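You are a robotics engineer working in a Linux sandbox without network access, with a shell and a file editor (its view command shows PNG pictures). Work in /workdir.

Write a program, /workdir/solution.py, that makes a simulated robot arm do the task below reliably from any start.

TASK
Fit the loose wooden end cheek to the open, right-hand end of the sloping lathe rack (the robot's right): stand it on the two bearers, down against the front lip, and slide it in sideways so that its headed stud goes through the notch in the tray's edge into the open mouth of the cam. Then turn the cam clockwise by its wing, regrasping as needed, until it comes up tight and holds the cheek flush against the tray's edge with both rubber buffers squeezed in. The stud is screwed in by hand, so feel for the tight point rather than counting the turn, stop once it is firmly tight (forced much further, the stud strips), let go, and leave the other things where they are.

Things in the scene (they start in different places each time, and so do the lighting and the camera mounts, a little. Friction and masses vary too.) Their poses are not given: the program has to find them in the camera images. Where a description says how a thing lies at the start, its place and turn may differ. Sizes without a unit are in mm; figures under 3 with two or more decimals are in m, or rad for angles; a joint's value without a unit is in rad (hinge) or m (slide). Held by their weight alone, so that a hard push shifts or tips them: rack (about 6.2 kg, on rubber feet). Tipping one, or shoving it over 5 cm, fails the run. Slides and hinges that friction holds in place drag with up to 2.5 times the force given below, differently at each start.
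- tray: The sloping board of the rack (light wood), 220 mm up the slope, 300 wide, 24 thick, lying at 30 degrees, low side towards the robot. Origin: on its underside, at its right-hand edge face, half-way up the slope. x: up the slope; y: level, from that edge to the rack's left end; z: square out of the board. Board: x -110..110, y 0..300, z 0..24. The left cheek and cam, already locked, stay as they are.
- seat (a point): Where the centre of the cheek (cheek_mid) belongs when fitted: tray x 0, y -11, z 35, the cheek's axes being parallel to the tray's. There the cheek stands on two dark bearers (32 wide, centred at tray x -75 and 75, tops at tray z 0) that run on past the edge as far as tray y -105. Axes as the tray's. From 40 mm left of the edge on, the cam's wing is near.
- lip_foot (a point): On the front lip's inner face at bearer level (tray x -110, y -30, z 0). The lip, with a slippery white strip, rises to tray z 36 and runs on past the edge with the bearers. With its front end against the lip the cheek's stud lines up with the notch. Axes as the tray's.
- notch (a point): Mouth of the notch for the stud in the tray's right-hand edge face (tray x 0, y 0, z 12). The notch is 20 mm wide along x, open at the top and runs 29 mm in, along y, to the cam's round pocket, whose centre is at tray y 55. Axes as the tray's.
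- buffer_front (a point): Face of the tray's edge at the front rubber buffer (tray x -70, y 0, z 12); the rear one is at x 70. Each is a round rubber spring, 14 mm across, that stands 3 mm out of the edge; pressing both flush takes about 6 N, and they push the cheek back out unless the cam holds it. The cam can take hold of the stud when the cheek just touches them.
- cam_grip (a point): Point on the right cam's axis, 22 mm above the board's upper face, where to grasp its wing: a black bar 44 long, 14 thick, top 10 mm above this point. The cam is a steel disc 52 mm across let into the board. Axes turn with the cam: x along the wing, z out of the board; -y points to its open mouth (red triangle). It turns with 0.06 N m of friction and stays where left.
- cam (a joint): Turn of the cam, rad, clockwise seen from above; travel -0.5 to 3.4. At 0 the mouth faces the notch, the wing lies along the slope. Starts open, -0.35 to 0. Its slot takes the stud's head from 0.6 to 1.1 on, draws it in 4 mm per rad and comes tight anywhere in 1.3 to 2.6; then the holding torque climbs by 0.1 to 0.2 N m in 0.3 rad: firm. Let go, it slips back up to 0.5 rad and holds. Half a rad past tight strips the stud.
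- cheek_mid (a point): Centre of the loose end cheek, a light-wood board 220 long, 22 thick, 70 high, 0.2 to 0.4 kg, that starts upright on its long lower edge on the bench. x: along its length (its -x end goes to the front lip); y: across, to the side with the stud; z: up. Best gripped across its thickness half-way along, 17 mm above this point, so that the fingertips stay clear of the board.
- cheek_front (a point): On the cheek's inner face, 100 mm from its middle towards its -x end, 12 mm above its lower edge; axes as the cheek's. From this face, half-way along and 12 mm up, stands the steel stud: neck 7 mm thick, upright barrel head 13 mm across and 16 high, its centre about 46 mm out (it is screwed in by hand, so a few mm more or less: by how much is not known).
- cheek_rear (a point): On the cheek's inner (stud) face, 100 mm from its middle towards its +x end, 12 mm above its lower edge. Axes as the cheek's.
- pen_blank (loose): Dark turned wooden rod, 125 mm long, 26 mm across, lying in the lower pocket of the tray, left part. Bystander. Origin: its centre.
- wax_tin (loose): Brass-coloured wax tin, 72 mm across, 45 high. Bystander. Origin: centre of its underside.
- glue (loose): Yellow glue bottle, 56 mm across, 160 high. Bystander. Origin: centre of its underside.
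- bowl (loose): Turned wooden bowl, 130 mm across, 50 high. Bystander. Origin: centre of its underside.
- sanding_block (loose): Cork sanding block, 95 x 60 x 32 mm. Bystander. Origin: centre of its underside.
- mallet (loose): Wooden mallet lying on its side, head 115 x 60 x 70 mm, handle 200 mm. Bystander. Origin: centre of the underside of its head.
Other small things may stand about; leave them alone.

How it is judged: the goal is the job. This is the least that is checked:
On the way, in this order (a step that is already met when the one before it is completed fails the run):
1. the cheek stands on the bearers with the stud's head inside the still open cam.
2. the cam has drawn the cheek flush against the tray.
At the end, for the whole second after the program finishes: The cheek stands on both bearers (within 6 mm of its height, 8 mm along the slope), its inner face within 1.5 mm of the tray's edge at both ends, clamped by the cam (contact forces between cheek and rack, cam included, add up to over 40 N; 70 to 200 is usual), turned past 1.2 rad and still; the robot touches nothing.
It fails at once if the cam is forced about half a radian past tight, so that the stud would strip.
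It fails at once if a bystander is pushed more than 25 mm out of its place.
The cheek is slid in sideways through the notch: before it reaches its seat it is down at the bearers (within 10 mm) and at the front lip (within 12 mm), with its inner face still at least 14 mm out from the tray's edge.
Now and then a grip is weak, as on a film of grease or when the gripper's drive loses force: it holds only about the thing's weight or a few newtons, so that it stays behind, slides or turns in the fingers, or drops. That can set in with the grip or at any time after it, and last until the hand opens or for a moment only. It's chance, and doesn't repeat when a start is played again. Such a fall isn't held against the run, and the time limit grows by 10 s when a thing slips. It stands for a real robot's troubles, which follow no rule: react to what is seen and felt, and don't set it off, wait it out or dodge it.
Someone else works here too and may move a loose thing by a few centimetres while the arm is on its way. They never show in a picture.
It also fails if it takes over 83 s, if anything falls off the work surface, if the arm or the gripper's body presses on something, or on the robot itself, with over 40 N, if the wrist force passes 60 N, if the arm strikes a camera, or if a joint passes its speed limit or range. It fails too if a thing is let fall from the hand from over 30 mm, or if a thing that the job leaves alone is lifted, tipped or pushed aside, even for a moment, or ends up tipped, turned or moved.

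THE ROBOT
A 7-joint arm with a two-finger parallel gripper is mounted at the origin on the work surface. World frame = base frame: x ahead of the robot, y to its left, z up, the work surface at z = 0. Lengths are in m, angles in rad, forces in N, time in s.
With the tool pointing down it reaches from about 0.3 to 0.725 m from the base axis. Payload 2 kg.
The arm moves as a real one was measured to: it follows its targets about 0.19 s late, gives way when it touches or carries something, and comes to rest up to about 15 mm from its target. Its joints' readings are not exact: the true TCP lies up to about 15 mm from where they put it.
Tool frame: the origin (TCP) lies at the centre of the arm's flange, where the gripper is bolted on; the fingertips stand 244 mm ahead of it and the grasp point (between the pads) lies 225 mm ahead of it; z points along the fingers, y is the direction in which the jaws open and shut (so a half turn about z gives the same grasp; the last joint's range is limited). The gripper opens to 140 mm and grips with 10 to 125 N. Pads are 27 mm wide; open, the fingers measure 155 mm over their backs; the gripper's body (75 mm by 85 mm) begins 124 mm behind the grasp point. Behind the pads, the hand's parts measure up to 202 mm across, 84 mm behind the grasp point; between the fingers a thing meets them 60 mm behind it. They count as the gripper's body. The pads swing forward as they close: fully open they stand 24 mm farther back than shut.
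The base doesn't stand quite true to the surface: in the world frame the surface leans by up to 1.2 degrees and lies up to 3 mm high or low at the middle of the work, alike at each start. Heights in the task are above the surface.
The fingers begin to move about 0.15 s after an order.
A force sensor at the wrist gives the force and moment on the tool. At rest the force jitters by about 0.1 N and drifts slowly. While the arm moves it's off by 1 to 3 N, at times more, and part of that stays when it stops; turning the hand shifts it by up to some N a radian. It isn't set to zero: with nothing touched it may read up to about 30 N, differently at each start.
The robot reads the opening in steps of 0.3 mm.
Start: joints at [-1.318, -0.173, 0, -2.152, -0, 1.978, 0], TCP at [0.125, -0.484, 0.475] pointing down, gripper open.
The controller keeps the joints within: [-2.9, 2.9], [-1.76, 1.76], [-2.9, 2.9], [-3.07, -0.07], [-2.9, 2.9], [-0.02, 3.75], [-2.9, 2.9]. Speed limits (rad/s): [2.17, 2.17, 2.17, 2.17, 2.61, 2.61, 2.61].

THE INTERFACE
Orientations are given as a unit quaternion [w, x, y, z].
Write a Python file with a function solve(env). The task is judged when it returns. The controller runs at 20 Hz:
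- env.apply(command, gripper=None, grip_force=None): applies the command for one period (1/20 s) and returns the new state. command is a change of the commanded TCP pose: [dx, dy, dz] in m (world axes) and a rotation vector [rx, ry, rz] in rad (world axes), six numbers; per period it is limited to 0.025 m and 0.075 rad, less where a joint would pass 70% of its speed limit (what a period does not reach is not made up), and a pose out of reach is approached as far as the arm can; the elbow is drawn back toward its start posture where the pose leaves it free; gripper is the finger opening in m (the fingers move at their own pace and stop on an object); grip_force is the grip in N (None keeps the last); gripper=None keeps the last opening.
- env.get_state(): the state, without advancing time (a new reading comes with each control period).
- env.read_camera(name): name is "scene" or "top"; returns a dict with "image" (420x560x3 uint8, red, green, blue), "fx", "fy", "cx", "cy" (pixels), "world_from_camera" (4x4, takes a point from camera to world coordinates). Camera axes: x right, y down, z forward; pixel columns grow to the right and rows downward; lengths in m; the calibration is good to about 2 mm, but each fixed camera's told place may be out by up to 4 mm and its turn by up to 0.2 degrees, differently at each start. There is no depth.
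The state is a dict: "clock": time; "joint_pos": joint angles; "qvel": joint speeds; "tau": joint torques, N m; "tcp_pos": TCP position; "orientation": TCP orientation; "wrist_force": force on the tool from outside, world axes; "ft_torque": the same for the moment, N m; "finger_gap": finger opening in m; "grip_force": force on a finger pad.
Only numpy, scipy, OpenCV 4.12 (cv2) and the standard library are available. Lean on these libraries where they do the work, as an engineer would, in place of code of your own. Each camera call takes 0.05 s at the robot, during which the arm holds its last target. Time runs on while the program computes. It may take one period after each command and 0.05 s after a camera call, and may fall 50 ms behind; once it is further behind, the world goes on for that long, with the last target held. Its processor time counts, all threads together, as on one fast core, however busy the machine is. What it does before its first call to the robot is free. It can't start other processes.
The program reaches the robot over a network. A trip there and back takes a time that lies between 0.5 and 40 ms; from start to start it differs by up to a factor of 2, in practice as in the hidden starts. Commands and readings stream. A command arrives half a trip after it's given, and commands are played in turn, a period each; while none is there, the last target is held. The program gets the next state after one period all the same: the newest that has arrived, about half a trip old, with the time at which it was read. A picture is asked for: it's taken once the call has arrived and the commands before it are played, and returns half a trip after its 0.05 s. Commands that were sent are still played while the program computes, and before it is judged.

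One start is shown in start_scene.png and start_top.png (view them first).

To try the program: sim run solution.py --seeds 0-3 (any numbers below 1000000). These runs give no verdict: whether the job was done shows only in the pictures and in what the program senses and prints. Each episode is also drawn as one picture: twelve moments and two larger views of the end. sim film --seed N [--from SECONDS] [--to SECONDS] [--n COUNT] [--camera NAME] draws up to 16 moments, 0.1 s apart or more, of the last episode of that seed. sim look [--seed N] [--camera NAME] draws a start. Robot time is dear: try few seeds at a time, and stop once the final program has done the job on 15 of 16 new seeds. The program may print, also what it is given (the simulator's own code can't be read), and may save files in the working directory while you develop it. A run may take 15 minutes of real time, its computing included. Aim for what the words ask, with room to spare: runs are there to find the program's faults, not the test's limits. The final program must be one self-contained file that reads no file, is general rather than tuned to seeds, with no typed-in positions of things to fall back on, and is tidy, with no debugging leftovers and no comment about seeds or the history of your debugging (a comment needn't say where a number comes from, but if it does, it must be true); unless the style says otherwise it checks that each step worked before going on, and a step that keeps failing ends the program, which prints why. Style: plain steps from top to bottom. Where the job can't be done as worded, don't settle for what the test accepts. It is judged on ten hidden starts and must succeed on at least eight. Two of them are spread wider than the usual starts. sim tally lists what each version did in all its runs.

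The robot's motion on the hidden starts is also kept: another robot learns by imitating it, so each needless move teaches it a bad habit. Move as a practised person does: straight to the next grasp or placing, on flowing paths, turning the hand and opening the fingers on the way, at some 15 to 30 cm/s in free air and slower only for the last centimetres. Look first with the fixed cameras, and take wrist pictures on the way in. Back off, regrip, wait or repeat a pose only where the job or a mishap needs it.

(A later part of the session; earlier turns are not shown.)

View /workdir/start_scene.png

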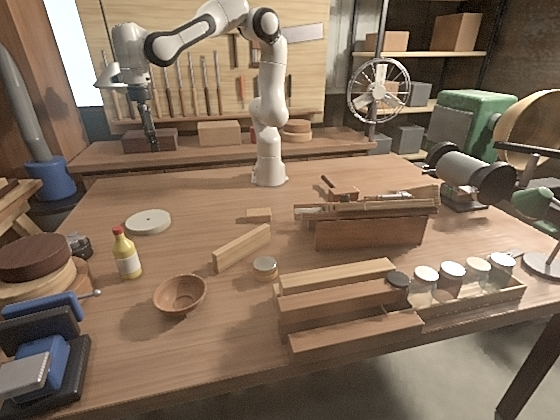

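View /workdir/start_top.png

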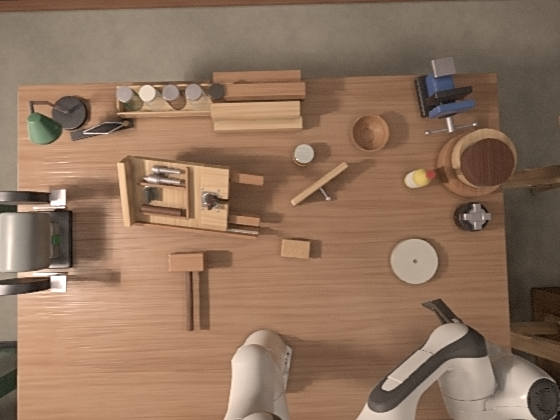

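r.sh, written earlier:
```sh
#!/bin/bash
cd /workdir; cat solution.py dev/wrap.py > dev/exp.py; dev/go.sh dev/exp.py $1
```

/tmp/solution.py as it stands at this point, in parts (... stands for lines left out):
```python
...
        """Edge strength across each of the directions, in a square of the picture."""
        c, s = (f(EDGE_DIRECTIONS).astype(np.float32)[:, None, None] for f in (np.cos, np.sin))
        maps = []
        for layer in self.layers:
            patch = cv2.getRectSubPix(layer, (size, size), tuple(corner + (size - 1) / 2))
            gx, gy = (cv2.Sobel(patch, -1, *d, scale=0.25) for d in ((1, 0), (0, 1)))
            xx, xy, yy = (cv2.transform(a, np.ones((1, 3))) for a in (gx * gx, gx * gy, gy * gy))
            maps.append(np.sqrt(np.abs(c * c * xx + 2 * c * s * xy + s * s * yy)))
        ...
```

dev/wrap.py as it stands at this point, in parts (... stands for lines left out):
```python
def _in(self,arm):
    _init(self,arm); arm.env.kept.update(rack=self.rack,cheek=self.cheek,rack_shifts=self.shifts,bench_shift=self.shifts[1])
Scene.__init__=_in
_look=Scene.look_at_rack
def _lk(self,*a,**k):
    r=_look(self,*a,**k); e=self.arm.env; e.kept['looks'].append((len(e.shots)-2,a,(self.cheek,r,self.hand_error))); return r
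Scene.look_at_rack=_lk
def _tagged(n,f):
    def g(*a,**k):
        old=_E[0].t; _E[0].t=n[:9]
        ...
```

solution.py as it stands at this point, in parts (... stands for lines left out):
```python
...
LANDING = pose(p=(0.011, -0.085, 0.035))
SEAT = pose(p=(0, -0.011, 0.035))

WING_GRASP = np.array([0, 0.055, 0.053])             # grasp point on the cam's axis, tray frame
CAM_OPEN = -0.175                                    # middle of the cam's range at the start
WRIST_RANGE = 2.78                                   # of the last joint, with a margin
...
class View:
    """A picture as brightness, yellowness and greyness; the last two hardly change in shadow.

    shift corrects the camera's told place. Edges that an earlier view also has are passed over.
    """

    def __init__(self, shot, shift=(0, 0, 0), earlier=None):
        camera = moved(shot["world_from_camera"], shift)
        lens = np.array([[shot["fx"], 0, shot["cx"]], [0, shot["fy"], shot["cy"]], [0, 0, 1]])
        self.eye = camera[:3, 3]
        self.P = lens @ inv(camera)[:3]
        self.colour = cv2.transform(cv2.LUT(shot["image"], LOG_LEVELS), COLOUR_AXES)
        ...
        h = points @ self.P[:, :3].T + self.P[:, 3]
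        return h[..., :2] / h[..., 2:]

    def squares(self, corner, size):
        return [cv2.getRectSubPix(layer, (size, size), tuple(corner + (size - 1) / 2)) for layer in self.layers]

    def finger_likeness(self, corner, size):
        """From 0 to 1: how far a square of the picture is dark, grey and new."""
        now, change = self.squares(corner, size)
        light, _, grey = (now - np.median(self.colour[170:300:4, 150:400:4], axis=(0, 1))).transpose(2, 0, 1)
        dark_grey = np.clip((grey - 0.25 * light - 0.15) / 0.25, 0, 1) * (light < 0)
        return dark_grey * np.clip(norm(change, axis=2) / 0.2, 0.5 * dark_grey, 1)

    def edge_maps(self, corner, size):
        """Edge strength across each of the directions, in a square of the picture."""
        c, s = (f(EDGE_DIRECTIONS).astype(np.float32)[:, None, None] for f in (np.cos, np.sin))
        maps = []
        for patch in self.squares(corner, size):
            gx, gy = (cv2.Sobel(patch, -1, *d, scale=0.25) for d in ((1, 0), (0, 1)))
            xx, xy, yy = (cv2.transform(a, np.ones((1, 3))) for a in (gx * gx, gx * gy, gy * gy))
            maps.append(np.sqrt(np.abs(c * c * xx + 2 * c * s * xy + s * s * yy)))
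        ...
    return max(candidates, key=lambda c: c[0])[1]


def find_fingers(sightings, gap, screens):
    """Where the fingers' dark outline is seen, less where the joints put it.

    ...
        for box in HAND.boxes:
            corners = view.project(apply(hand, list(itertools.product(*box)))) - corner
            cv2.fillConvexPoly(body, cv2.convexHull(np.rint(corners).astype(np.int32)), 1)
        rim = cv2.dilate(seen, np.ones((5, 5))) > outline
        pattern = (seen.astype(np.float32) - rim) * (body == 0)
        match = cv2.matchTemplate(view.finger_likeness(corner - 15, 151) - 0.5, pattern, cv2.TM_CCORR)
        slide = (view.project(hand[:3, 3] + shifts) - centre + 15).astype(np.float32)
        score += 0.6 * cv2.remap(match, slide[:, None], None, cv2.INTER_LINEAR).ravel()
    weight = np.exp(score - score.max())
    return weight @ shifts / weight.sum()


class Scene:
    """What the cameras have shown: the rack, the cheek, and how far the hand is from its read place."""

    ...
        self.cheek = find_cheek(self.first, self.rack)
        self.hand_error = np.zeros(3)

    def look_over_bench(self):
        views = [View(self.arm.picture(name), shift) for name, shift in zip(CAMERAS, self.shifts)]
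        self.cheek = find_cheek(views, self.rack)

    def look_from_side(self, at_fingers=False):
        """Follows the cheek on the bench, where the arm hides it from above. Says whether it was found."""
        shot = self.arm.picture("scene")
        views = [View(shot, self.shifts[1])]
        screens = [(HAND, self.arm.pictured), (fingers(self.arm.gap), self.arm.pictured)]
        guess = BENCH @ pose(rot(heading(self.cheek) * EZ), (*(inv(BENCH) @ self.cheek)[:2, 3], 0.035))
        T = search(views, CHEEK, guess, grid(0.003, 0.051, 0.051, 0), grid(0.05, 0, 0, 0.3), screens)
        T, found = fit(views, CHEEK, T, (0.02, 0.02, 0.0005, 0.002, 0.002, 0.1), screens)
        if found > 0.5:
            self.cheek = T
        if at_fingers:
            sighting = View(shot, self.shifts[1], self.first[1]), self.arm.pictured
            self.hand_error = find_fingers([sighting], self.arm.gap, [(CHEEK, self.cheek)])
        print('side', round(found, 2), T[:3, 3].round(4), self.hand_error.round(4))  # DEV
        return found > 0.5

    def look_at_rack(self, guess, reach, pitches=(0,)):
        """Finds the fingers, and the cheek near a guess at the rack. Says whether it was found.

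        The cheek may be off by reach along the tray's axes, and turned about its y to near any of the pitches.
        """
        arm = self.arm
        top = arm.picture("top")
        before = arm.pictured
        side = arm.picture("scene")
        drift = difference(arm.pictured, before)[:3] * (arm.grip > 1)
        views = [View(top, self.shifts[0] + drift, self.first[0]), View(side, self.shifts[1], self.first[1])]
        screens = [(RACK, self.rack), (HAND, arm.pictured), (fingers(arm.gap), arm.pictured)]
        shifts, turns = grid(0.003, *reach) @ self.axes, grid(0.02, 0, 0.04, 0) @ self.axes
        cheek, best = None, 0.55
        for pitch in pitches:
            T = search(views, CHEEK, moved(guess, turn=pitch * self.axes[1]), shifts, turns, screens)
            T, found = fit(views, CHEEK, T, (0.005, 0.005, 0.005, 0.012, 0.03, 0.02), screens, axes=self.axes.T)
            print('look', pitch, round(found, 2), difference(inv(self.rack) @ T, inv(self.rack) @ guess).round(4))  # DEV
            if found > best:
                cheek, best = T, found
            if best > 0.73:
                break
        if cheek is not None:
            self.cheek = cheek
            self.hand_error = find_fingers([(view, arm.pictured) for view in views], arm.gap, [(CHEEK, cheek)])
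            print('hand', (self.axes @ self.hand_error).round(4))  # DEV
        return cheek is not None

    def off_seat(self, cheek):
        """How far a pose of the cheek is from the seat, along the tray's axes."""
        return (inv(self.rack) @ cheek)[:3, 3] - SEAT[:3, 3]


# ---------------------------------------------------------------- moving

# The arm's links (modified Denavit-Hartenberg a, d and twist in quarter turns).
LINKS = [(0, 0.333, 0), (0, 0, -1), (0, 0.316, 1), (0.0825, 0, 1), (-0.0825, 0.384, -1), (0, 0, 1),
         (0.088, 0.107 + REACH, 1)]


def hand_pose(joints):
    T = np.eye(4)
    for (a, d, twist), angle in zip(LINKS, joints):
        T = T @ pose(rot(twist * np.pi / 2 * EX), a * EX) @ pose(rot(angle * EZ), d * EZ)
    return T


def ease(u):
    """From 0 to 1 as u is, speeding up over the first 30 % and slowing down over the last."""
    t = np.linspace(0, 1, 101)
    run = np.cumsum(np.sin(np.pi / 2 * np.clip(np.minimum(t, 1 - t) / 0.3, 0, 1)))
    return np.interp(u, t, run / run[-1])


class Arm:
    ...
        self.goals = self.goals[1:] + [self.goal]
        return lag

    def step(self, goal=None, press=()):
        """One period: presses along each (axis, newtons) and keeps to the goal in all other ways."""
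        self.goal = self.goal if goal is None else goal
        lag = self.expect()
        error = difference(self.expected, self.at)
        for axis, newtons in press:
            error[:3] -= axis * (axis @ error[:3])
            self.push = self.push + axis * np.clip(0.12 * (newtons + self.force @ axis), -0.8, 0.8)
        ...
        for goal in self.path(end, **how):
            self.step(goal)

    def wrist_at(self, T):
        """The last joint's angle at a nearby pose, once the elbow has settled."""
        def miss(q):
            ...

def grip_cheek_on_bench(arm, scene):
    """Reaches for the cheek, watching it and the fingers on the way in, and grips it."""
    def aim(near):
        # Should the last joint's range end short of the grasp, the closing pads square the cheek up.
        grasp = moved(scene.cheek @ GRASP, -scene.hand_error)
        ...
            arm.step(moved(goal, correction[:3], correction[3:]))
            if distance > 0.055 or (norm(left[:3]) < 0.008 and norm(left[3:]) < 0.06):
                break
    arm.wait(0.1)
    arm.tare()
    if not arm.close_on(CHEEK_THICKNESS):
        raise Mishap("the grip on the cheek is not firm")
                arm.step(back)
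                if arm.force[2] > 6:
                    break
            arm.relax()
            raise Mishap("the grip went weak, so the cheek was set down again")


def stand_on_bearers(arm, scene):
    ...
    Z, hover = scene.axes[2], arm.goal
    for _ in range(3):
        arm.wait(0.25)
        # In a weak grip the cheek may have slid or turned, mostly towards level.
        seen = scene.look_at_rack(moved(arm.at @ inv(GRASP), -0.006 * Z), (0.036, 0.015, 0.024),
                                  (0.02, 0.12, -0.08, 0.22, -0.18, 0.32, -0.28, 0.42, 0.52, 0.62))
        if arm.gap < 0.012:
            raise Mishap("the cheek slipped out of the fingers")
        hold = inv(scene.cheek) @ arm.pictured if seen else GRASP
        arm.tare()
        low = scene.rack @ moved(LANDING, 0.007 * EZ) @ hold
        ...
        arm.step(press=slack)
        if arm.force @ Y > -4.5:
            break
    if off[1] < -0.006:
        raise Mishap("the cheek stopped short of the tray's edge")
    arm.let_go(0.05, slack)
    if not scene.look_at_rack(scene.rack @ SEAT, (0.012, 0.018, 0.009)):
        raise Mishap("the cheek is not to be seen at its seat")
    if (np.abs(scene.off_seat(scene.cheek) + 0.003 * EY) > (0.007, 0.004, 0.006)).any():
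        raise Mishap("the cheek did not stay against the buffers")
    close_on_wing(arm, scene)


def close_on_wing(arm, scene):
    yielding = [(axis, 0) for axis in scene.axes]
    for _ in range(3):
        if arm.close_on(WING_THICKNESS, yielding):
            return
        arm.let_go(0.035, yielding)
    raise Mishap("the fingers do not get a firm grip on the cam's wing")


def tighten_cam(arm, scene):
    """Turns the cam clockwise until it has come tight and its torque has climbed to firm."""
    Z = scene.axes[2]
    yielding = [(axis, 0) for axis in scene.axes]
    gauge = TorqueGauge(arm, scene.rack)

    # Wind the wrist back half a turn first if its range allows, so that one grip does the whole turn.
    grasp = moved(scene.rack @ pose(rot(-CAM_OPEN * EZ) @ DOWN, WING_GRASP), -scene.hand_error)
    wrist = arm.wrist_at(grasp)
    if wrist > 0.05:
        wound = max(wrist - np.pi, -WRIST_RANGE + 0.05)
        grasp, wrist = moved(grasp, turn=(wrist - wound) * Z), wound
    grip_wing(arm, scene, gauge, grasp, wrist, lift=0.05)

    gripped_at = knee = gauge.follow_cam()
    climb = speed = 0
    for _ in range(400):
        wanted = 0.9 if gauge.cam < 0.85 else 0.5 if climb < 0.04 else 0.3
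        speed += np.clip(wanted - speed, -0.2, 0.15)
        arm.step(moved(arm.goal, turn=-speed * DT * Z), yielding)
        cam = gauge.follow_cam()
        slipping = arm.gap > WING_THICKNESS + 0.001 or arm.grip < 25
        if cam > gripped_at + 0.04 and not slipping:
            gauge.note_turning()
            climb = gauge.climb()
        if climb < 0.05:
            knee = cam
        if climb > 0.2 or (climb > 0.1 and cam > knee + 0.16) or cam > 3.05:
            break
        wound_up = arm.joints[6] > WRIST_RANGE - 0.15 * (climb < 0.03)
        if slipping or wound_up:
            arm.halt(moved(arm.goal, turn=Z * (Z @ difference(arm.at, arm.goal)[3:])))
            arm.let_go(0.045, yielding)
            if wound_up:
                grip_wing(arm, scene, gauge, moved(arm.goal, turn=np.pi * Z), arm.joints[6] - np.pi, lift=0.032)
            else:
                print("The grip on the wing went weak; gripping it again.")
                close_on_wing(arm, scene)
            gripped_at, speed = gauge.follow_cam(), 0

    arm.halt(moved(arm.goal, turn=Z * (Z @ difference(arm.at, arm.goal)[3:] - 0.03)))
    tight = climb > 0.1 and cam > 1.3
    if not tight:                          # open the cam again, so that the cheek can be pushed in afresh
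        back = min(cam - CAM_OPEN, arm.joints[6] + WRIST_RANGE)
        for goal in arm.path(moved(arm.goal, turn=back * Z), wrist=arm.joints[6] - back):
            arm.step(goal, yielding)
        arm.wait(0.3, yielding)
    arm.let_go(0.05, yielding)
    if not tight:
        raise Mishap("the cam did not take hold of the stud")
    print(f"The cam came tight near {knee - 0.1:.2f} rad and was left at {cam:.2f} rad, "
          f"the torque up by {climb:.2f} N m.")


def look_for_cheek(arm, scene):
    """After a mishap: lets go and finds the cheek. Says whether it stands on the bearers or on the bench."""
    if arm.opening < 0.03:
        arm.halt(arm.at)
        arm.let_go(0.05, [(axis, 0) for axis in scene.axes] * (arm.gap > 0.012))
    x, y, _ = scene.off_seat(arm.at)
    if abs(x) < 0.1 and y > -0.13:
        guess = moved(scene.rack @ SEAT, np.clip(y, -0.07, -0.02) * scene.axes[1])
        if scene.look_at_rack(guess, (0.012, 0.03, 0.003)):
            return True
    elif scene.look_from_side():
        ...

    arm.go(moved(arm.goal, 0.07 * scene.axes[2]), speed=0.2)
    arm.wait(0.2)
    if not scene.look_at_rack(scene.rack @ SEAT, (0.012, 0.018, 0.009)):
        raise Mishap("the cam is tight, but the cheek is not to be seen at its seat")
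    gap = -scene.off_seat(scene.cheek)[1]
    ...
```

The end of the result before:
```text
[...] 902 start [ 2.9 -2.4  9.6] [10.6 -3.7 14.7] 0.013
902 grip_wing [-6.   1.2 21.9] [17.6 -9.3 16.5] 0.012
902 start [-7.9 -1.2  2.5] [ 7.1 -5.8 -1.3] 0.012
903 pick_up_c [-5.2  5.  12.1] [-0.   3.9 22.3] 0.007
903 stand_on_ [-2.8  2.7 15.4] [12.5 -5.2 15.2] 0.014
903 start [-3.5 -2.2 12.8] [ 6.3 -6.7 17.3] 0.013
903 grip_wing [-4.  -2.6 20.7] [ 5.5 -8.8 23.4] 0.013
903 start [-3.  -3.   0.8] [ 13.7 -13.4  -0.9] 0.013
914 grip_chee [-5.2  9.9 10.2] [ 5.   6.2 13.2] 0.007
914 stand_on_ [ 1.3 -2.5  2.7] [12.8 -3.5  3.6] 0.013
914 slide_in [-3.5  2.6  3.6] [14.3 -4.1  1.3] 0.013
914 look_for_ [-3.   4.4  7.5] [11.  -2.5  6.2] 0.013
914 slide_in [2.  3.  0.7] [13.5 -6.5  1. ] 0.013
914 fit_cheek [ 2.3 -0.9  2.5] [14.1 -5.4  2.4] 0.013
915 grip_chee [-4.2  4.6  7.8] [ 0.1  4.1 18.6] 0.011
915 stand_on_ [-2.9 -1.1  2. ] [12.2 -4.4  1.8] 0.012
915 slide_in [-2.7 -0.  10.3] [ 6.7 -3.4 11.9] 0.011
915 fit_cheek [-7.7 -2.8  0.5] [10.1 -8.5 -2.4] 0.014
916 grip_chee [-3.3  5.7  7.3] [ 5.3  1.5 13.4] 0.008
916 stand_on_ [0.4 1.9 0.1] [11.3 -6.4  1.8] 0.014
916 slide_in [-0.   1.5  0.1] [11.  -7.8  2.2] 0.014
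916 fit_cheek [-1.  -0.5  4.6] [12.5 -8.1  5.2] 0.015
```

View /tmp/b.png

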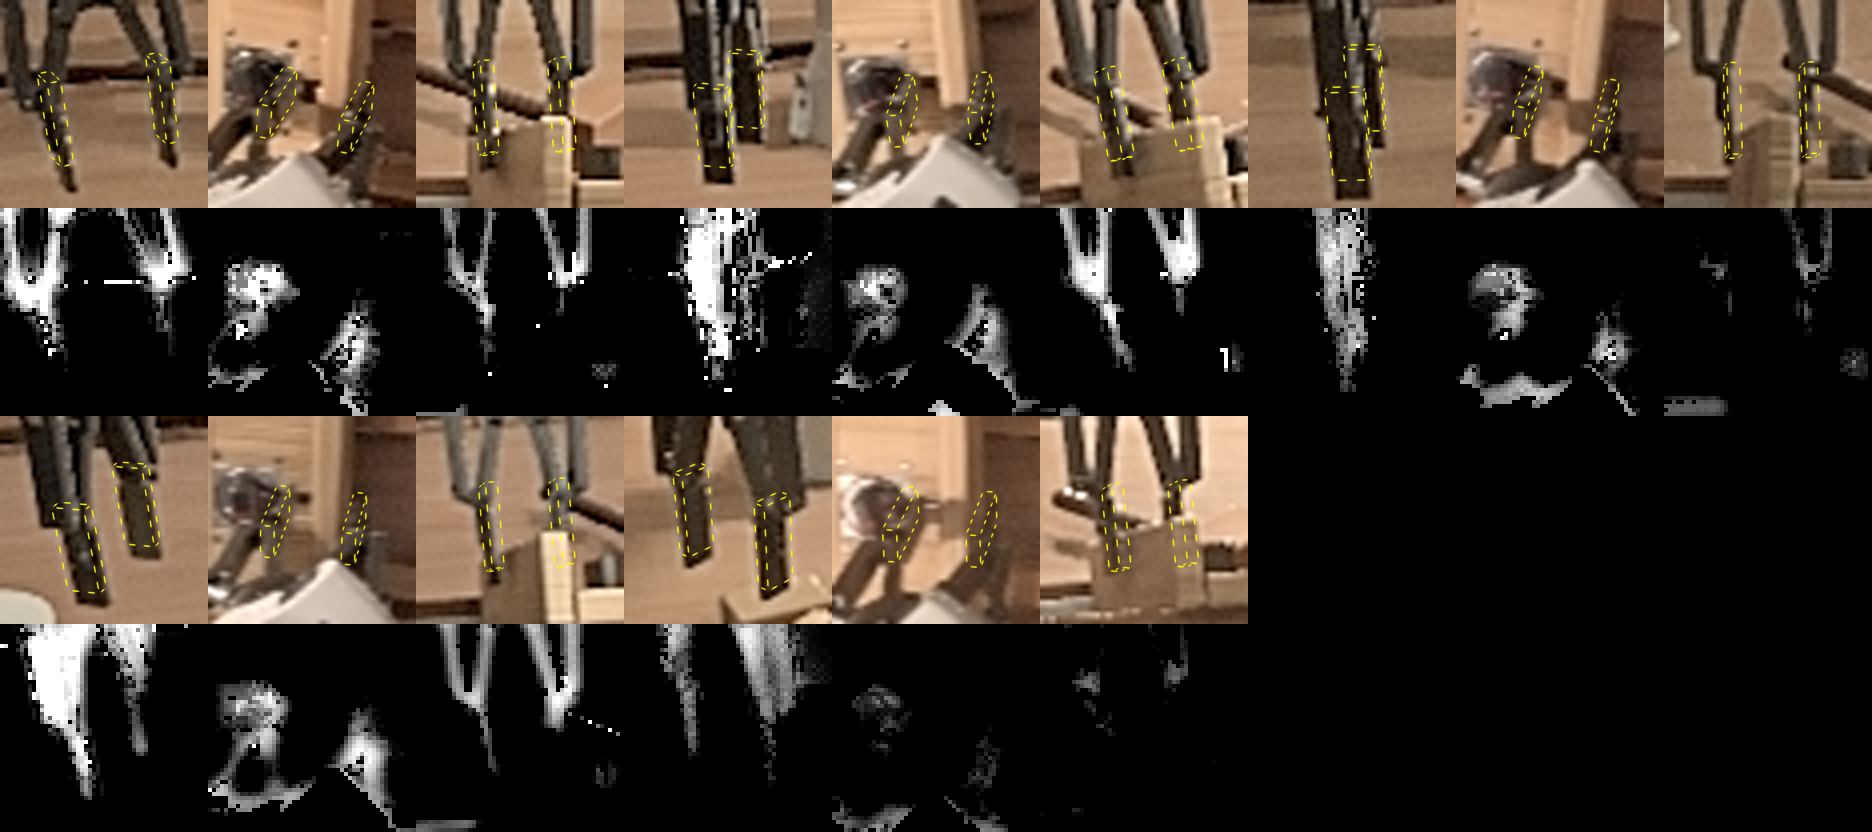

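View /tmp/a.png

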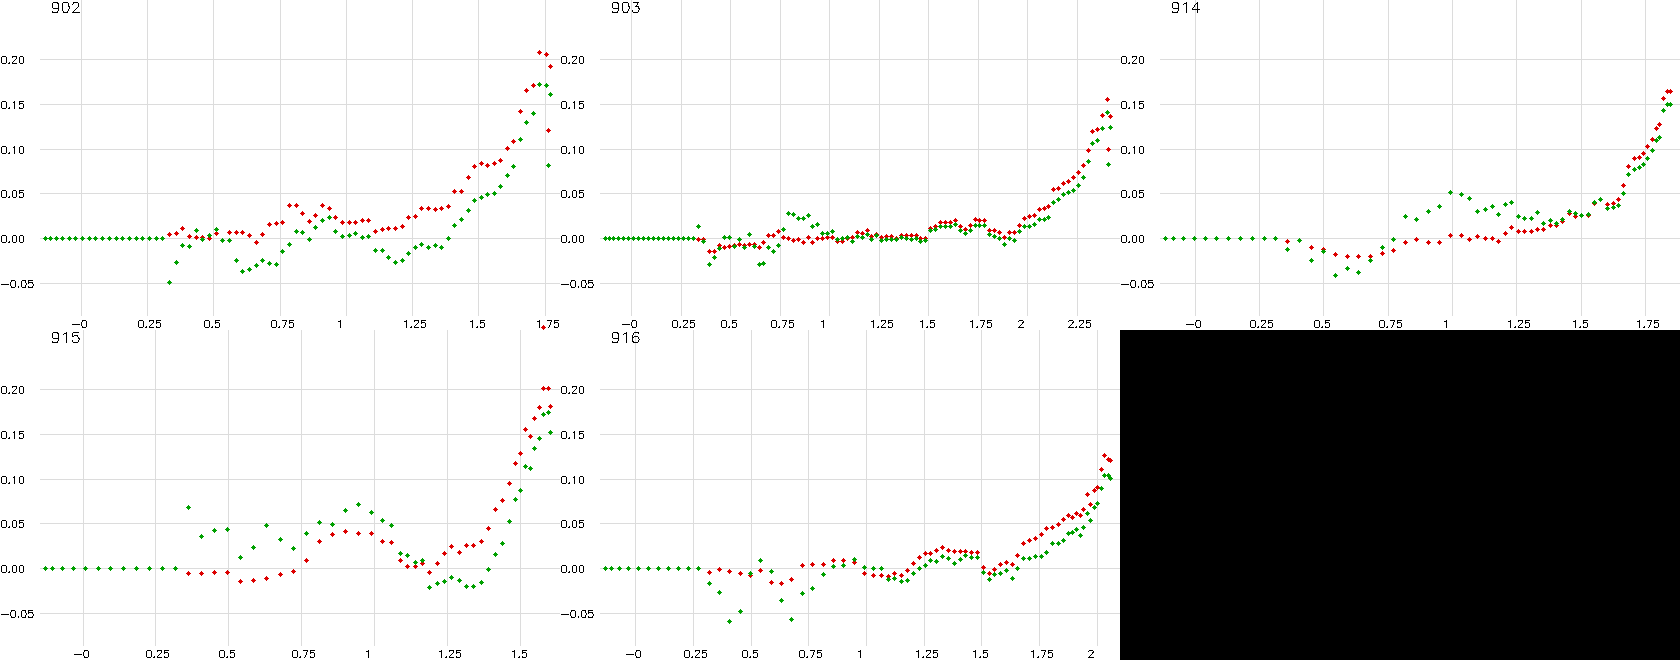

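```bash
cd /workdir; python3 - <<'E'
t=open('solution.py').read()
a=t.index('        """From 0 to 1: how far');b=t.index("    def edge_maps")
t=t[:a]+'''        """From 0 to 1: how far a square of the picture is darker than its surroundings, and new."""
        now, change = self.squares(corner, size)
        darkness = cv2.morphologyEx(now[..., 0], cv2.MORPH_BLACKHAT, np.ones((17, 17)))
        return np.clip(darkness / 0.7, 0, 1) * np.clip(norm(change, axis=2) / 0.2, 0.5, 1)

'''+t[b:]
t=t.replace('''        rim = cv2.dilate(seen, np.ones((5, 5))) > outline
        pattern = (seen.astype(np.float32) - rim) * (body == 0)
        match = cv2.matchTemplate(view.finger_likeness(corner - 15, 151) - 0.5, pattern, cv2.TM_CCORR)
''','''        inside, rim = seen > body, cv2.dilate(seen, np.ones((5, 5))) > (outline | body)
        pattern = np.float32(inside - rim * inside.sum() / max(rim.sum(), 1))
        match = cv2.matchTemplate(view.finger_likeness(corner - 15, 151), pattern, cv2.TM_CCORR)
''')
open('solution.py','w').write(t)
E
export OMP_NUM_THREADS=1 OPENBLAS_NUM_THREADS=1; python3 dev/t5.py 902,903,914,915,916
```

View /tmp/b.png

```text
902 pick_up_c [ 0.7  9.  -1.7] [8.4 9.9 1.6] 0.009
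902 stand_on_ [-5.   0.5  2.5] [ 9.  -2.   3.9] 0.015
902 start [-0.1 -2.9  6.7] [ 5.2 -3.8  9.6] 0.014
902 grip_wing [-5.5 -1.7  2. ] [-2.6 -3.6  4.4] 0.011
902 start [-5.1 -1.5 -2.7] [ 3.3 -3.7 -3.9] 0.010
903 pick_up_c [ 1.7  3.8 -0.8] [11.1  4.   2.8] 0.007
903 stand_on_ [-5.9  0.7  1.2] [-1.3 -1.2  3.3] 0.014
903 start [-2.1 -4.  -1.4] [ 2.6 -6.8  1.6] 0.013
903 grip_wing [-8.3 -1.9 -1.5] [-4.1 -3.7 -1. ] 0.014
903 start [-3.9 -4.7 -2.5] [  7.1 -10.7  -3.7] 0.014
914 grip_chee [ 1.5  9.  -3.5] [10.8  9.5  3.1] 0.007
914 stand_on_ [-2.6  1.   7.4] [8.1 1.1 8.7] 0.012
914 slide_in [-3.3 -1.2  1.8] [ 2.9 -1.8  3.6] 0.013
914 look_for_ [-1.6 -1.5  3.6] [ 4.4 -2.8  7.9] 0.013
914 slide_in [ 4.7 -2.8 10.5] [ 8.7 -3.5 10.7] 0.011
914 fit_cheek [-2.3 -2.3 -6.1] [10.6 -5.2 -4.8] 0.013
915 grip_chee [ 1.2  6.8 -3.7] [8.  7.1 1. ] 0.008
915 stand_on_ [-3.6 -0.5  3. ] [ 3.6 -1.8  4.7] 0.014
915 slide_in [-0.9 -3.7  4.4] [ 4.2 -4.8  6.5] 0.015
915 fit_cheek [-5.2 -4.5  3.7] [ 8.1 -8.6 13.8] 0.013
916 grip_chee [-0.6  5.7 -1.6] [8.7 4.5 3.5] 0.008
916 stand_on_ [-6.8 -1.   3.6] [-0.4 -3.   7.3] 0.014
916 slide_in [-3.5 -5.3  4.1] [ 1.6 -6.7  9.8] 0.015
916 fit_cheek [-3.4 -5.9 -2.2] [ 5.2 -8.7 -2.4] 0.014
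```

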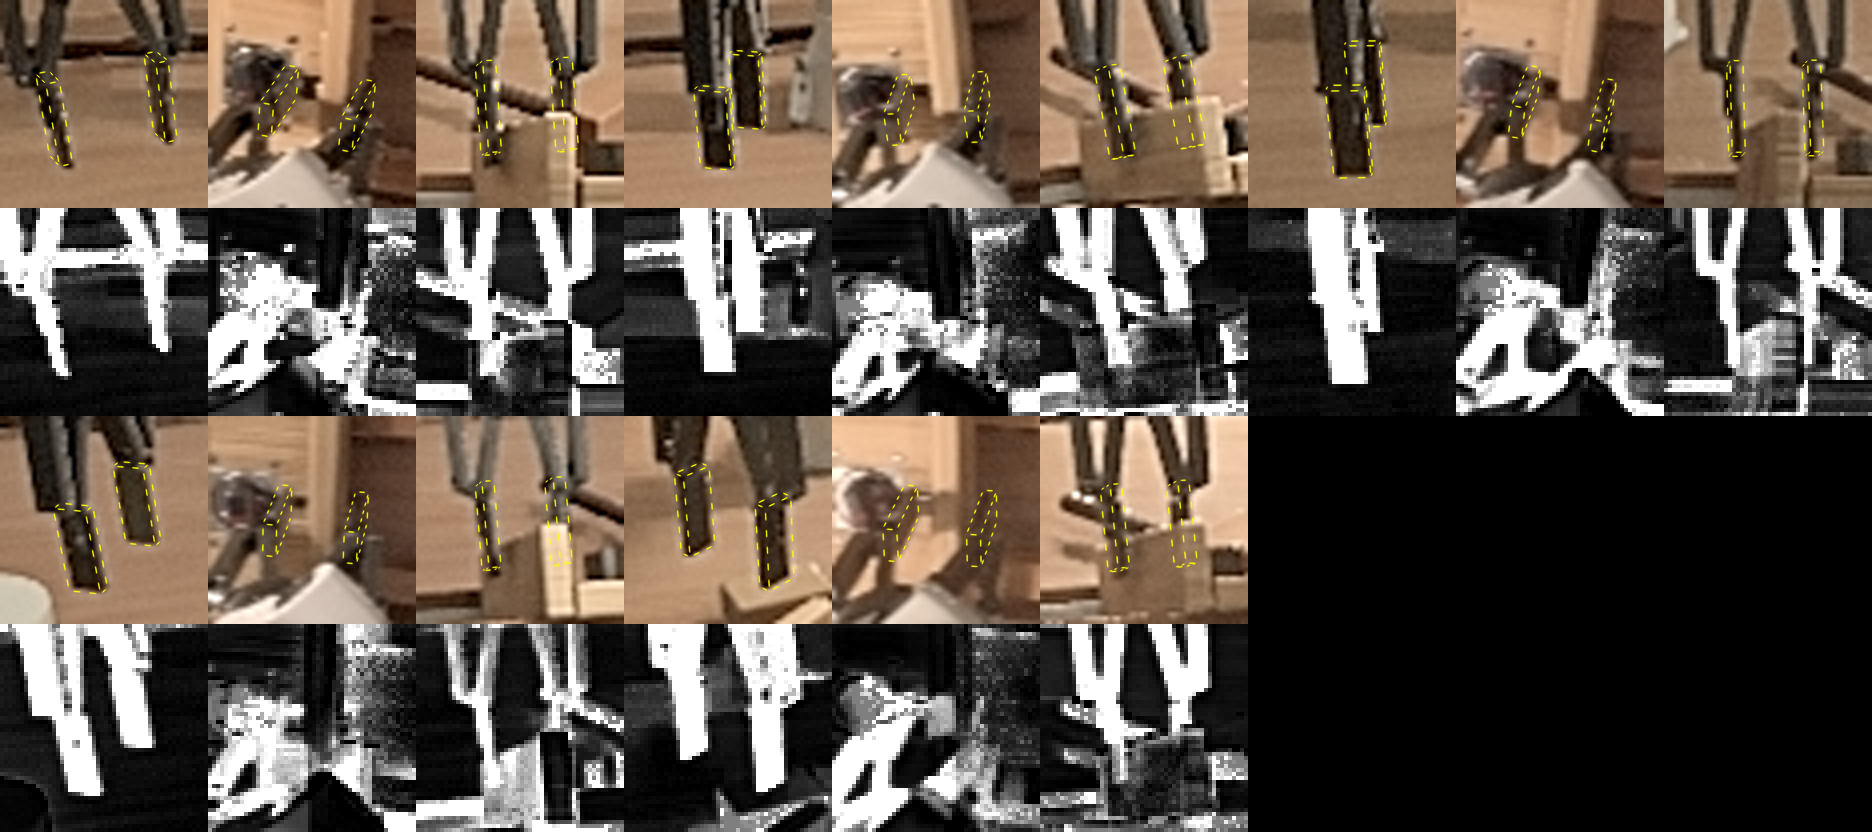

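```bash
cd /workdir; python3 - <<'E'
t=open('solution.py').read()
def cut(a,b,new):
    global t
    i=t.index(a);j=t.index(b,i);t=t[:i]+new+t[j:]
def rep(a,b):
    global t
    assert a in t,a
    t=t.replace(a,b)
cut("    def squares(","    def edge_maps","")
rep('''        for patch in self.squares(corner, size):
''','''        for layer in self.layers:
            patch = cv2.getRectSubPix(layer, (size, size), tuple(corner + (size - 1) / 2))
''')
rep('''    shift corrects the camera's told place. Edges that an earlier view also has are passed over.
    """

    def __init__(self, shot, shift=(0, 0, 0), earlier=None):
        camera = moved(shot["world_from_camera"], shift)
''','''    shift corrects the camera's told place. Edges that an earlier view also has are passed over.
    motion is that which the thing looked for has made since the picture was taken.
    """

    def __init__(self, shot, shift=(0, 0, 0), earlier=None, motion=np.eye(4)):
        camera = motion @ moved(shot["world_from_camera"], shift)
''')
cut("def find_fingers","class Scene:","")
cut("    def look_over_bench","    def off_seat",'''    def look_over_bench(self):
        """Searches the whole bench for the cheek."""
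        views = [View(self.arm.picture(name), shift) for name, shift in zip(CAMERAS, self.shifts)]
        self.cheek = find_cheek(views, self.rack)

    def look_from_side(self):
        """Finds the cheek on the bench, where the arm hides it from above, and the fingers over it."""
        shot = self.arm.picture("scene")
        views = [View(shot, self.shifts[1])]
        guess = BENCH @ pose(rot(heading(self.cheek) * EZ), (*(inv(BENCH) @ self.cheek)[:2, 3], 0.035))
        T = search(views, CHEEK, guess, grid(0.003, 0.051, 0.051, 0), grid(0.05, 0, 0, 0.3), self.hand())
        T, found = fit(views, CHEEK, T, (0.02, 0.02, 0.0005, 0.002, 0.002, 0.1), self.hand())
        if found > 0.5:
            self.cheek = T
        print('side', round(found, 2), T[:3, 3].round(4))  # DEV
        if self.arm.at[2, 3] > 0.1:
            self.find_fingers([View(shot, self.shifts[1], self.first[1])])
        return found > 0.5

    def look_at_fingers(self):
        self.find_fingers(self.both_views(follow_hand=True))

    def look_at_held_cheek(self):
        """Finds the cheek in the hand. In a weak grip it may have slid, or turned, mostly towards level."""
        views = self.both_views(follow_hand=True)
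        _, Y, Z = self.axes
        screens = [(RACK, self.rack), *self.hand()]
        shifts, turns = grid(0.003, 0.036, 0.015, 0.024) @ self.axes, grid(0.02, 0, 0.04, 0) @ self.axes
        self.cheek = as_gripped = self.arm.pictured @ inv(GRASP)
        best = 0.5
        for pitch in (0.02, 0.12, -0.08, 0.22, -0.18, 0.32, -0.28, 0.42, 0.52, 0.62):
            T = search(views, CHEEK, moved(as_gripped, -0.006 * Z, pitch * Y), shifts, turns, screens)
            T, found = fit(views, CHEEK, T, (0.005, 0.005, 0.005, 0.012, 0.03, 0.02), screens, axes=self.axes.T)
            print('held', pitch, round(found, 2), difference(inv(self.rack) @ T, inv(self.rack) @ as_gripped).round(4))  # DEV
            if found > best:
                self.cheek, best = T, found
            if best > 0.7:
                break
        self.hand_error = Y * (Y @ difference(self.cheek, as_gripped)[:3])

    def look_at_standing_cheek(self, out, reach):
        """Looks for the cheek on the bearers, this far out from its seat, give or take reach."""
        views = self.both_views(follow_hand=False)
        screens = [(RACK, self.rack), *self.hand()]
        T = search(views, CHEEK, self.rack @ moved(SEAT, -out * EY), grid(0.002, 0.014, reach, 0) @ self.axes,
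                   grid(0.02, 0, 0, 0.06) @ self.axes, screens)
        T, found = fit(views, CHEEK, T, (0.005, 0.005, 0.001, 0.005, 0.003, 0.02), screens, axes=self.axes.T)
        print('standing', round(found, 2), difference(inv(self.rack) @ T, SEAT).round(4))  # DEV
        if found > 0.48:
            self.cheek = T
        return found > 0.48

    def both_views(self, follow_hand):
        top, before = self.arm.picture("top"), self.arm.pictured
        side = self.arm.picture("scene")
        motion = self.arm.pictured @ inv(before) if follow_hand else np.eye(4)
        return [View(top, self.shifts[0], self.first[0], motion), View(side, self.shifts[1], self.first[1])]

    def hand(self):
        """The hand's parts as they were in the last picture, to tell what they hide."""
        return [(HAND, self.arm.pictured), (fingers(self.arm.gap), self.arm.pictured)]

    def find_fingers(self, views):
        body, (pads, read) = self.hand()
        shifts = grid(0.002, 0.018, 0.018, 0.018)
        shifts = shifts[np.argsort(norm(shifts, axis=1))[:len(shifts) // 2]]   # a ball; in a tie the least wins
        T = search(views, pads, read, shifts, [(0, 0, 0)], [body])
        T, found = fit(views, pads, T, (0.005,) * 6, [body], prior=read)
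        if found > 0.45:
            self.hand_error = difference(T, read)[:3]
        print('fingers', round(found, 2), (self.axes @ self.hand_error if len(views) > 1 else self.hand_error).round(4))  # DEV

''')
rep('''    def step(self, goal=None, press=()):
        """One period: presses along each (axis, newtons) and keeps to the goal in all other ways."""
        self.goal = self.goal if goal is None else goal
        lag = self.expect()
        error = difference(self.expected, self.at)
''','''    def step(self, goal=None, press=(), guided=False):
        """One period: presses along each (axis, newtons) and keeps to the goal in all other ways.

        A guided hand is left wherever the thing it grips takes it, and only its turn is kept to.
        """
        self.goal = self.goal if goal is None else goal
        lag = self.expect()
        error = difference(self.expected, self.at)
        error[:3] *= not guided
''')
rep('''    def wrist_at(self, T):''','''    def reach(self, aim, look, distances, clear, **how):
        """Goals along a path to aim(), amended by a look on coming within each of the distances.

        The hand comes no nearer than clear until it is lined up.
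        """
        planned, distances = aim(), list(distances)
        wanted, correction = np.zeros(6), np.zeros(6)
        for goal in self.path(planned, **how):
            distance = norm(difference(goal, planned)[:3])
            if distances and distance < distances[0]:
                distances = [d for d in distances if d < distance]
                look()
                wanted = difference(aim(), planned)
            while True:
                left = wanted - correction
                correction += np.r_[limited(0.4 * left[:3], 0.006), limited(0.4 * left[3:], 0.04)]
                yield moved(goal, correction[:3], correction[3:])
                if distance > clear or (norm(left[:3]) < 0.008 and norm(left[3:]) < 0.06):
                    break

    def wrist_at(self, T):''')
cut("    def aim(near):","    arm.wait(0.1)\n    arm.tare()",'''    def wrist_needed(near):
        bearing = np.arctan2(scene.cheek[1, 3], scene.cheek[0, 3])
        return near + wrap(bearing - heading(scene.cheek) - near)

    def aim():
        # Should the last joint's range end short of the grasp, the closing pads square the cheek up.
        needed = wrist_needed(wrist)
        short = needed - np.clip(needed, -WRIST_RANGE, WRIST_RANGE)
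        return moved(scene.cheek @ GRASP, -scene.hand_error, short * EZ)

    wrist = wrist_needed(0)
    away = difference(arm.goal, aim())[:3]
    fall = 0.11 if norm(away[:2]) > 0.02 else np.clip(away[2], 0, 0.11)
    arm.opening = 0.075
    for goal in arm.reach(aim, scene.look_from_side, [d for d in (0.14, 0.075) if d < norm(away)], 0.055,
                          rise=max(fall - away[2], 0) * EZ, fall=-fall * EZ, wrist=wrist):
        arm.step(goal)
''')
cut("        # In a weak grip the cheek may have slid or turned","        arm.tare()",'''        scene.look_at_held_cheek()
        if arm.gap < 0.012:
            raise Mishap("the cheek slipped out of the fingers")
        hold = inv(scene.cheek) @ arm.pictured
''')
rep("if off[1] < -0.006:","if off[1] < -0.004:")
cut("    if not scene.look_at_rack(scene.rack @ SEAT, (0.012, 0.018, 0.009)):\n        raise Mishap(\"the cheek is not to be","def close_on_wing",'''    if not scene.look_at_standing_cheek(0.003, 0.018):
        raise Mishap("the cheek is not to be seen at its seat")
    along, across, _ = scene.off_seat(scene.cheek)
    if abs(along) > 0.008 or across < -0.0065:
        raise Mishap("the cheek did not stay against the buffers")


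def grip_wing(arm, scene, gauge, cam_angle, wrist):
    """Hops to the cam's wing, turning the hand and checking the fingers' place on the way, and grips it."""
    def aim():
        return moved(wing_grasp(scene, cam_angle), -scene.hand_error)

    def look():
        arm.tare()
        scene.look_at_fingers()

    Z, lift = scene.axes[2], 0.05
    away = difference(arm.goal, aim())[:3]
    arm.opening = 0.05
    arm.tare()
    goals = arm.reach(aim, look, [lift + 0.001] * (norm(away) > lift + 0.002), 0.028,
                      rise=(lift - away @ Z) * Z, fall=-lift * Z, wrist=wrist, speed=0.18, landing=0.09)
    for goal in itertools.chain(goals, [None] * 3):
        arm.step(goal)
        height = difference(arm.at, aim())[:3] @ Z
        if height > lift - 0.012:
            gauge.note_free()
            arm.tare()
        elif arm.force @ Z > 9:
            arm.halt(moved(arm.goal, Z * (Z @ difference(arm.at, arm.goal)[:3] + 0.007)))
            arm.wait(0.4)
            if height > 0.012:
                raise Mishap("the fingers came down on top of the cam's wing")
            break
    arm.tare()
    close_on_wing(arm, scene)


def wing_grasp(scene, cam_angle):
    return scene.rack @ pose(rot(-cam_angle * EZ) @ DOWN, WING_GRASP)


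''')
rep('''    def look():
        arm.tare()
        scene.look_at_fingers()

''','')
rep("arm.reach(aim, look, [lift","arm.reach(aim, scene.look_at_fingers, [lift")
rep("0.055, 0.053]","0.055, 0.054]")
cut("def close_on_wing","def look_for_cheek",'''def close_on_wing(arm, scene):
    for _ in range(3):
        if arm.close_on(WING_THICKNESS, [(axis, 0) for axis in scene.axes]):
            return
        arm.relax()
        arm.let_go(0.035)
    raise Mishap("the fingers do not get a firm grip on the cam's wing")


def tighten_cam(arm, scene):
    """Turns the cam clockwise until it has come tight and its torque has climbed to firm."""
    Z = scene.axes[2]
    gauge = TorqueGauge(arm, scene.rack)

    def stop_turning():
        arm.relax()
        arm.halt(moved(arm.at, turn=-0.04 * Z))

    # Wind the wrist back half a turn first if its range allows, so that one grip does the whole turn.
    wrist = arm.wrist_at(wing_grasp(scene, CAM_OPEN))
    wind = min(np.pi, wrist + WRIST_RANGE - 0.05) if wrist > 0.05 else 0
    grip_wing(arm, scene, gauge, CAM_OPEN - wind, wrist - wind)

    gripped_at = easy_until = gauge.follow_cam()
    climb = speed = 0
    for _ in range(400):
        wanted = 0.9 if gauge.cam < 0.85 else 0.5 if climb < 0.04 else 0.3
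        speed += np.clip(wanted - speed, -0.2, 0.15)
        arm.step(moved(arm.goal, turn=-speed * DT * Z), guided=True)
        cam = gauge.follow_cam()
        slipping = arm.gap > WING_THICKNESS + 0.001 or arm.grip < 25
        if cam > gripped_at + 0.04 and not slipping:
            gauge.note_turning()
            climb = gauge.climb()
        if climb < 0.05:
            easy_until = cam
        firm = cam > 1.35 and (climb > 0.19 or (climb > 0.1 and cam > easy_until + 0.16))
        if firm or climb > 0.3 or cam > 3.05:
            break
        wound_up = arm.joints[6] > WRIST_RANGE - 0.15 * (climb < 0.03)
        if slipping or wound_up:
            stop_turning()
            arm.let_go(0.04)
            if wound_up:
                grip_wing(arm, scene, gauge, gauge.hand_angle() - np.pi, arm.joints[6] - np.pi)
            else:
                print("The grip on the wing went weak; gripping it again.")
                close_on_wing(arm, scene)
            gripped_at, speed = gauge.follow_cam(), 0

    stop_turning()
    if not firm:                           # open the cam again, so that the cheek can be pushed in afresh
        back = min(cam - CAM_OPEN, arm.joints[6] + WRIST_RANGE)
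        for goal in arm.path(moved(arm.goal, turn=back * Z), wrist=arm.joints[6] - back):
            arm.step(goal, guided=True)
        arm.wait(0.3)
        raise Mishap("the cam did not take hold of the stud")
    arm.let_go(0.05)
    print(f"The cam is firm at {cam:.2f} rad: its torque climbed {climb:.2f} N m in the last 0.3 rad.")


''')
rep('''        arm.halt(arm.at)
        arm.let_go(0.05, [(axis, 0) for axis in scene.axes] * (arm.gap > 0.012))
''','''        arm.relax()
        arm.let_go(0.05)
''')
rep('''        guess = moved(scene.rack @ SEAT, np.clip(y, -0.07, -0.02) * scene.axes[1])
        if scene.look_at_rack(guess, (0.012, 0.03, 0.003)):''','''        if scene.look_at_standing_cheek(np.clip(-y, 0.025, 0.065), 0.028):''')
rep("scene.look_at_rack(scene.rack @ SEAT, (0.012, 0.018, 0.009))","scene.look_at_standing_cheek(0.003, 0.018)")
open('solution.py','w').write(t)
t=open('dev/wrap.py').read()
cut("_look=Scene","def _tagged",'''def _wrapl(n):
    f=getattr(Scene,n)
    def g(self,*a,**k):
        r=f(self,*a,**k); e=self.arm.env; e.kept['looks'].append((len(e.shots)-2,n,(self.cheek,r,self.hand_error))); return r
    setattr(Scene,n,g)
for _n in ('look_at_held_cheek','look_at_standing_cheek','look_at_fingers'): _wrapl(_n)
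''')
open('dev/wrap.py','w').write(t)
E
dev/r.sh 7-10
```

```text
seed 7: stopped at 14.35 s: the program stopped with an error, or used up its computing time (14.35 s, 0.29 s of it while the program computed)
  peaks (forces smoothed over 0.04 s; joint_speed as a share of its limit): {'wrist_N': 26.12, 'joint_speed': 0.61}
  printed:
    Traceback (most recent call last):
      File "/workdir/dev/exp.py", line 991, in solve
        try: _solve(e)
             ~~~~~~^^^
      File "/workdir/dev/exp.py", line 951, in solve
        fit_cheek(Arm(env))
        ~~~~~~~~~^^^^^^^^^^
      File "/workdir/dev/exp.py", line 983, in g
        try: return f(*a,**k)
                    ~^^^^^^^^
      File "/workdir/dev/exp.py", line 931, in fit_cheek
        tighten_cam(arm, scene)
        ~~~~~~~~~~~^^^^^^^^^^^^
      File "/workdir/dev/exp.py", line 983, in g
        try: return f(*a,**k)
                    ~^^^^^^^^
      File "/workdir/dev/exp.py", line 861, in tighten_cam
        grip_wing(arm, scene, gauge, CAM_OPEN - wind, wrist - wind)
        ~~~~~~~~~^^^^^^^^^^^^^^^^^^^^^^^^^^^^^^^^^^^^^^^^^^^^^^^^^^
      File "/workdir/dev/exp.py", line 983, in g
        try: return f(*a,**k)
                    ~^^^^^^^^
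      File "/workdir/dev/exp.py", line 818, in grip_wing
        goals = arm.reach(aim, scene.look_at_fingers, [lift + 0.001] * (norm(away) > lift + 0.002), 0.028,
                                                      ~~~~~~~~~~~~~~~^~~~~~~~~~~~~~~~~~~~~~~~~~~~~
    TypeError: can't multiply sequence by non-int of type 'numpy.bool'
    side 0.83 [ 0.4884 -0.37    0.0384]
    fingers 0.71 [-0.001   0.01   -0.0017]
    side 0.83 [ 0.4884 -0.3699  0.0384]
    fingers 0.89 [-0.0005  0.0073 -0.0005]
    held 0.02 0.73 [-0.0054  0.0008  0.0021  0.0031  0.0545 -0.0016]
    down [ 0.0114 -0.0739  0.0021]
    lip [-0.0018 -0.0706  0.0046]
    in [-0.0014  0.0058  0.0022]
    standing 0.65 [-0.0018 -0.0029  0.0001 -0.0003 -0.0001 -0.0104]
seed 8: stopped at 14.63 s: the program stopped with an error, or used up its computing time (14.63 s, 0.28 s of it while the program computed)
  peaks (forces smoothed over 0.04 s; joint_speed as a share of its limit): {'wrist_N': 11.03, 'joint_speed': 0.61}; upsets: ['cheek was moved 16 mm at 2.9 s']
  printed:
    Traceback (most recent call last):
      File "/workdir/dev/exp.py", line 991, in solve
        try: _solve(e)
             ~~~~~~^^^
      File "/workdir/dev/exp.py", line 951, in solve
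        fit_cheek(Arm(env))
        ~~~~~~~~~^^^^^^^^^^
      File "/workdir/dev/exp.py", line 983, in g
        try: return f(*a,**k)
                    ~^^^^^^^^
      File "/workdir/dev/exp.py", line 931, in fit_cheek
        tighten_cam(arm, scene)
        ~~~~~~~~~~~^^^^^^^^^^^^
      File "/workdir/dev/exp.py", line 983, in g
        try: return f(*a,**k)
                    ~^^^^^^^^
      File "/workdir/dev/exp.py", line 861, in tighten_cam
        grip_wing(arm, scene, gauge, CAM_OPEN - wind, wrist - wind)
        ~~~~~~~~~^^^^^^^^^^^^^^^^^^^^^^^^^^^^^^^^^^^^^^^^^^^^^^^^^^
      File "/workdir/dev/exp.py", line 983, in g
        try: return f(*a,**k)
                    ~^^^^^^^^
      File "/workdir/dev/exp.py", line 818, in grip_wing
        goals = arm.reach(aim, scene.look_at_fingers, [lift + 0.001] * (norm(away) > lift + 0.002), 0.028,
                                                      ~~~~~~~~~~~~~~~^~~~~~~~~~~~~~~~~~~~~~~~~~~~~
    TypeError: can't multiply sequence by non-int of type 'numpy.bool'
    side 0.74 [ 0.4694 -0.2605  0.0371]
    fingers 0.82 [-0.0006  0.0056 -0.0003]
    side 0.8 [ 0.4788 -0.2479  0.0371]
    fingers 0.73 [-0.0005  0.0032 -0.0003]
    held 0.02 0.8 [-0.0117  0.0023  0.0023 -0.0025  0.0218 -0.0097]
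    down [ 0.0128 -0.0728  0.0027]
    lip [ 0.0009 -0.0716  0.0037]
    in [-0.0002  0.0048  0.0028]
    standing 0.62 [ 0.0025 -0.0036 -0.0001 -0.0003  0.0001  0.0087]
seed 9: stopped at 14.33 s: the program stopped with an error, or used up its computing time (14.33 s, 0.28 s of it while the program computed)
  peaks (forces smoothed over 0.04 s; joint_speed as a share of its limit): {'wrist_N': 12.8, 'joint_speed': 0.68}; upsets: ['cheek was moved 22 mm at 1.9 s']
  printed:
    Traceback (most recent call last):
      File "/workdir/dev/exp.py", line 991, in solve
        try: _solve(e)
             ~~~~~~^^^
      File "/workdir/dev/exp.py", line 951, in solve
        fit_cheek(Arm(env))
        ~~~~~~~~~^^^^^^^^^^
      File "/workdir/dev/exp.py", line 983, in g
        try: return f(*a,**k)
                    ~^^^^^^^^
      File "/workdir/dev/exp.py", line 931, in fit_cheek
        tighten_cam(arm, scene)
        ~~~~~~~~~~~^^^^^^^^^^^^
      File "/workdir/dev/exp.py", line 983, in g
        try: return f(*a,**k)
                    ~^^^^^^^^
      File "/workdir/dev/exp.py", line 861, in tighten_cam
        grip_wing(arm, scene, gauge, CAM_OPEN - wind, wrist - wind)
        ~~~~~~~~~^^^^^^^^^^^^^^^^^^^^^^^^^^^^^^^^^^^^^^^^^^^^^^^^^^
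      File "/workdir/dev/exp.py", line 983, in g
        try: return f(*a,**k)
                    ~^^^^^^^^
      File "/workdir/dev/exp.py", line 818, in grip_wing
        goals = arm.reach(aim, scene.look_at_fingers, [lift + 0.001] * (norm(away) > lift + 0.002), 0.028,
                                                      ~~~~~~~~~~~~~~~^~~~~~~~~~~~~~~~~~~~~~~~~~~~~
    TypeError: can't multiply sequence by non-int of type 'numpy.bool'
    side 0.65 [ 0.4212 -0.3888  0.038 ]
    fingers 0.69 [ 0.0004  0.0108 -0.0041]
    side 0.63 [ 0.4013 -0.3995  0.038 ]
    fingers 0.71 [-0.0003  0.0071 -0.003 ]
    held 0.02 0.79 [-0.0055  0.0085 -0.0008 -0.0004  0.0101 -0.0063]
    down [ 0.0125 -0.0743  0.0034]
    lip [ 0.0005 -0.0794  0.0041]
    in [0.0011 0.0038 0.003 ]
    standing 0.83 [-0.002  -0.0008  0.0002  0.0007 -0.0003 -0.0085]
seed 10: stopped at 12.50 s: the program stopped with an error, or used up its computing time (12.5 s, 0.27 s of it while the program computed)
  peaks (forces smoothed over 0.04 s; joint_speed as a share of its limit): {'wrist_N': 12.0, 'joint_speed': 0.35}
  printed:
    Traceback (most recent call last):
      File "/workdir/dev/exp.py", line 991, in solve
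        try: _solve(e)
             ~~~~~~^^^
      File "/workdir/dev/exp.py", line 951, in solve
        fit_cheek(Arm(env))
        ~~~~~~~~~^^^^^^^^^^
      File "/workdir/dev/exp.py", line 983, in g
        try: return f(*a,**k)
                    ~^^^^^^^^
      File "/workdir/dev/exp.py", line 931, in fit_cheek
        tighten_cam(arm, scene)
        ~~~~~~~~~~~^^^^^^^^^^^^
      File "/workdir/dev/exp.py", line 983, in g
        try: return f(*a,**k)
                    ~^^^^^^^^
      File "/workdir/dev/exp.py", line 861, in tighten_cam
        grip_wing(arm, scene, gauge, CAM_OPEN - wind, wrist - wind)
        ~~~~~~~~~^^^^^^^^^^^^^^^^^^^^^^^^^^^^^^^^^^^^^^^^^^^^^^^^^^
      File "/workdir/dev/exp.py", line 983, in g
        try: return f(*a,**k)
                    ~^^^^^^^^
      File "/workdir/dev/exp.py", line 818, in grip_wing
        goals = arm.reach(aim, scene.look_at_fingers, [lift + 0.001] * (norm(away) > lift + 0.002), 0.028,
                                                      ~~~~~~~~~~~~~~~^~~~~~~~~~~~~~~~~~~~~~~~~~~~~
    TypeError: can't multiply sequence by non-int of type 'numpy.bool'
    side 0.71 [ 0.4073 -0.3604  0.0376]
    fingers 0.7 [-0.0003  0.0063 -0.0016]
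    side 0.69 [ 0.4082 -0.3602  0.0376]
    fingers 0.8 [-0.0007  0.0109 -0.0026]
    held 0.02 0.76 [-0.0106  0.0065  0.0005 -0.0008 -0.0099 -0.0035]
    down [ 0.0126 -0.0742  0.0015]
    lip [ 0.0004 -0.0763  0.0032]
    in [0.0005 0.0055 0.0009]
    standing 0.68 [ 0.0005 -0.0013 -0.0002  0.0003  0.0002 -0.0109]
seed 7 drawn, picture: /workdir/pics/film_35_7.png
seed 8 drawn, picture: /workdir/pics/film_35_8.png
seed 9 drawn, picture: /workdir/pics/film_35_9.png
seed 10 drawn, picture: /workdir/pics/film_35_10.png
4 run
```

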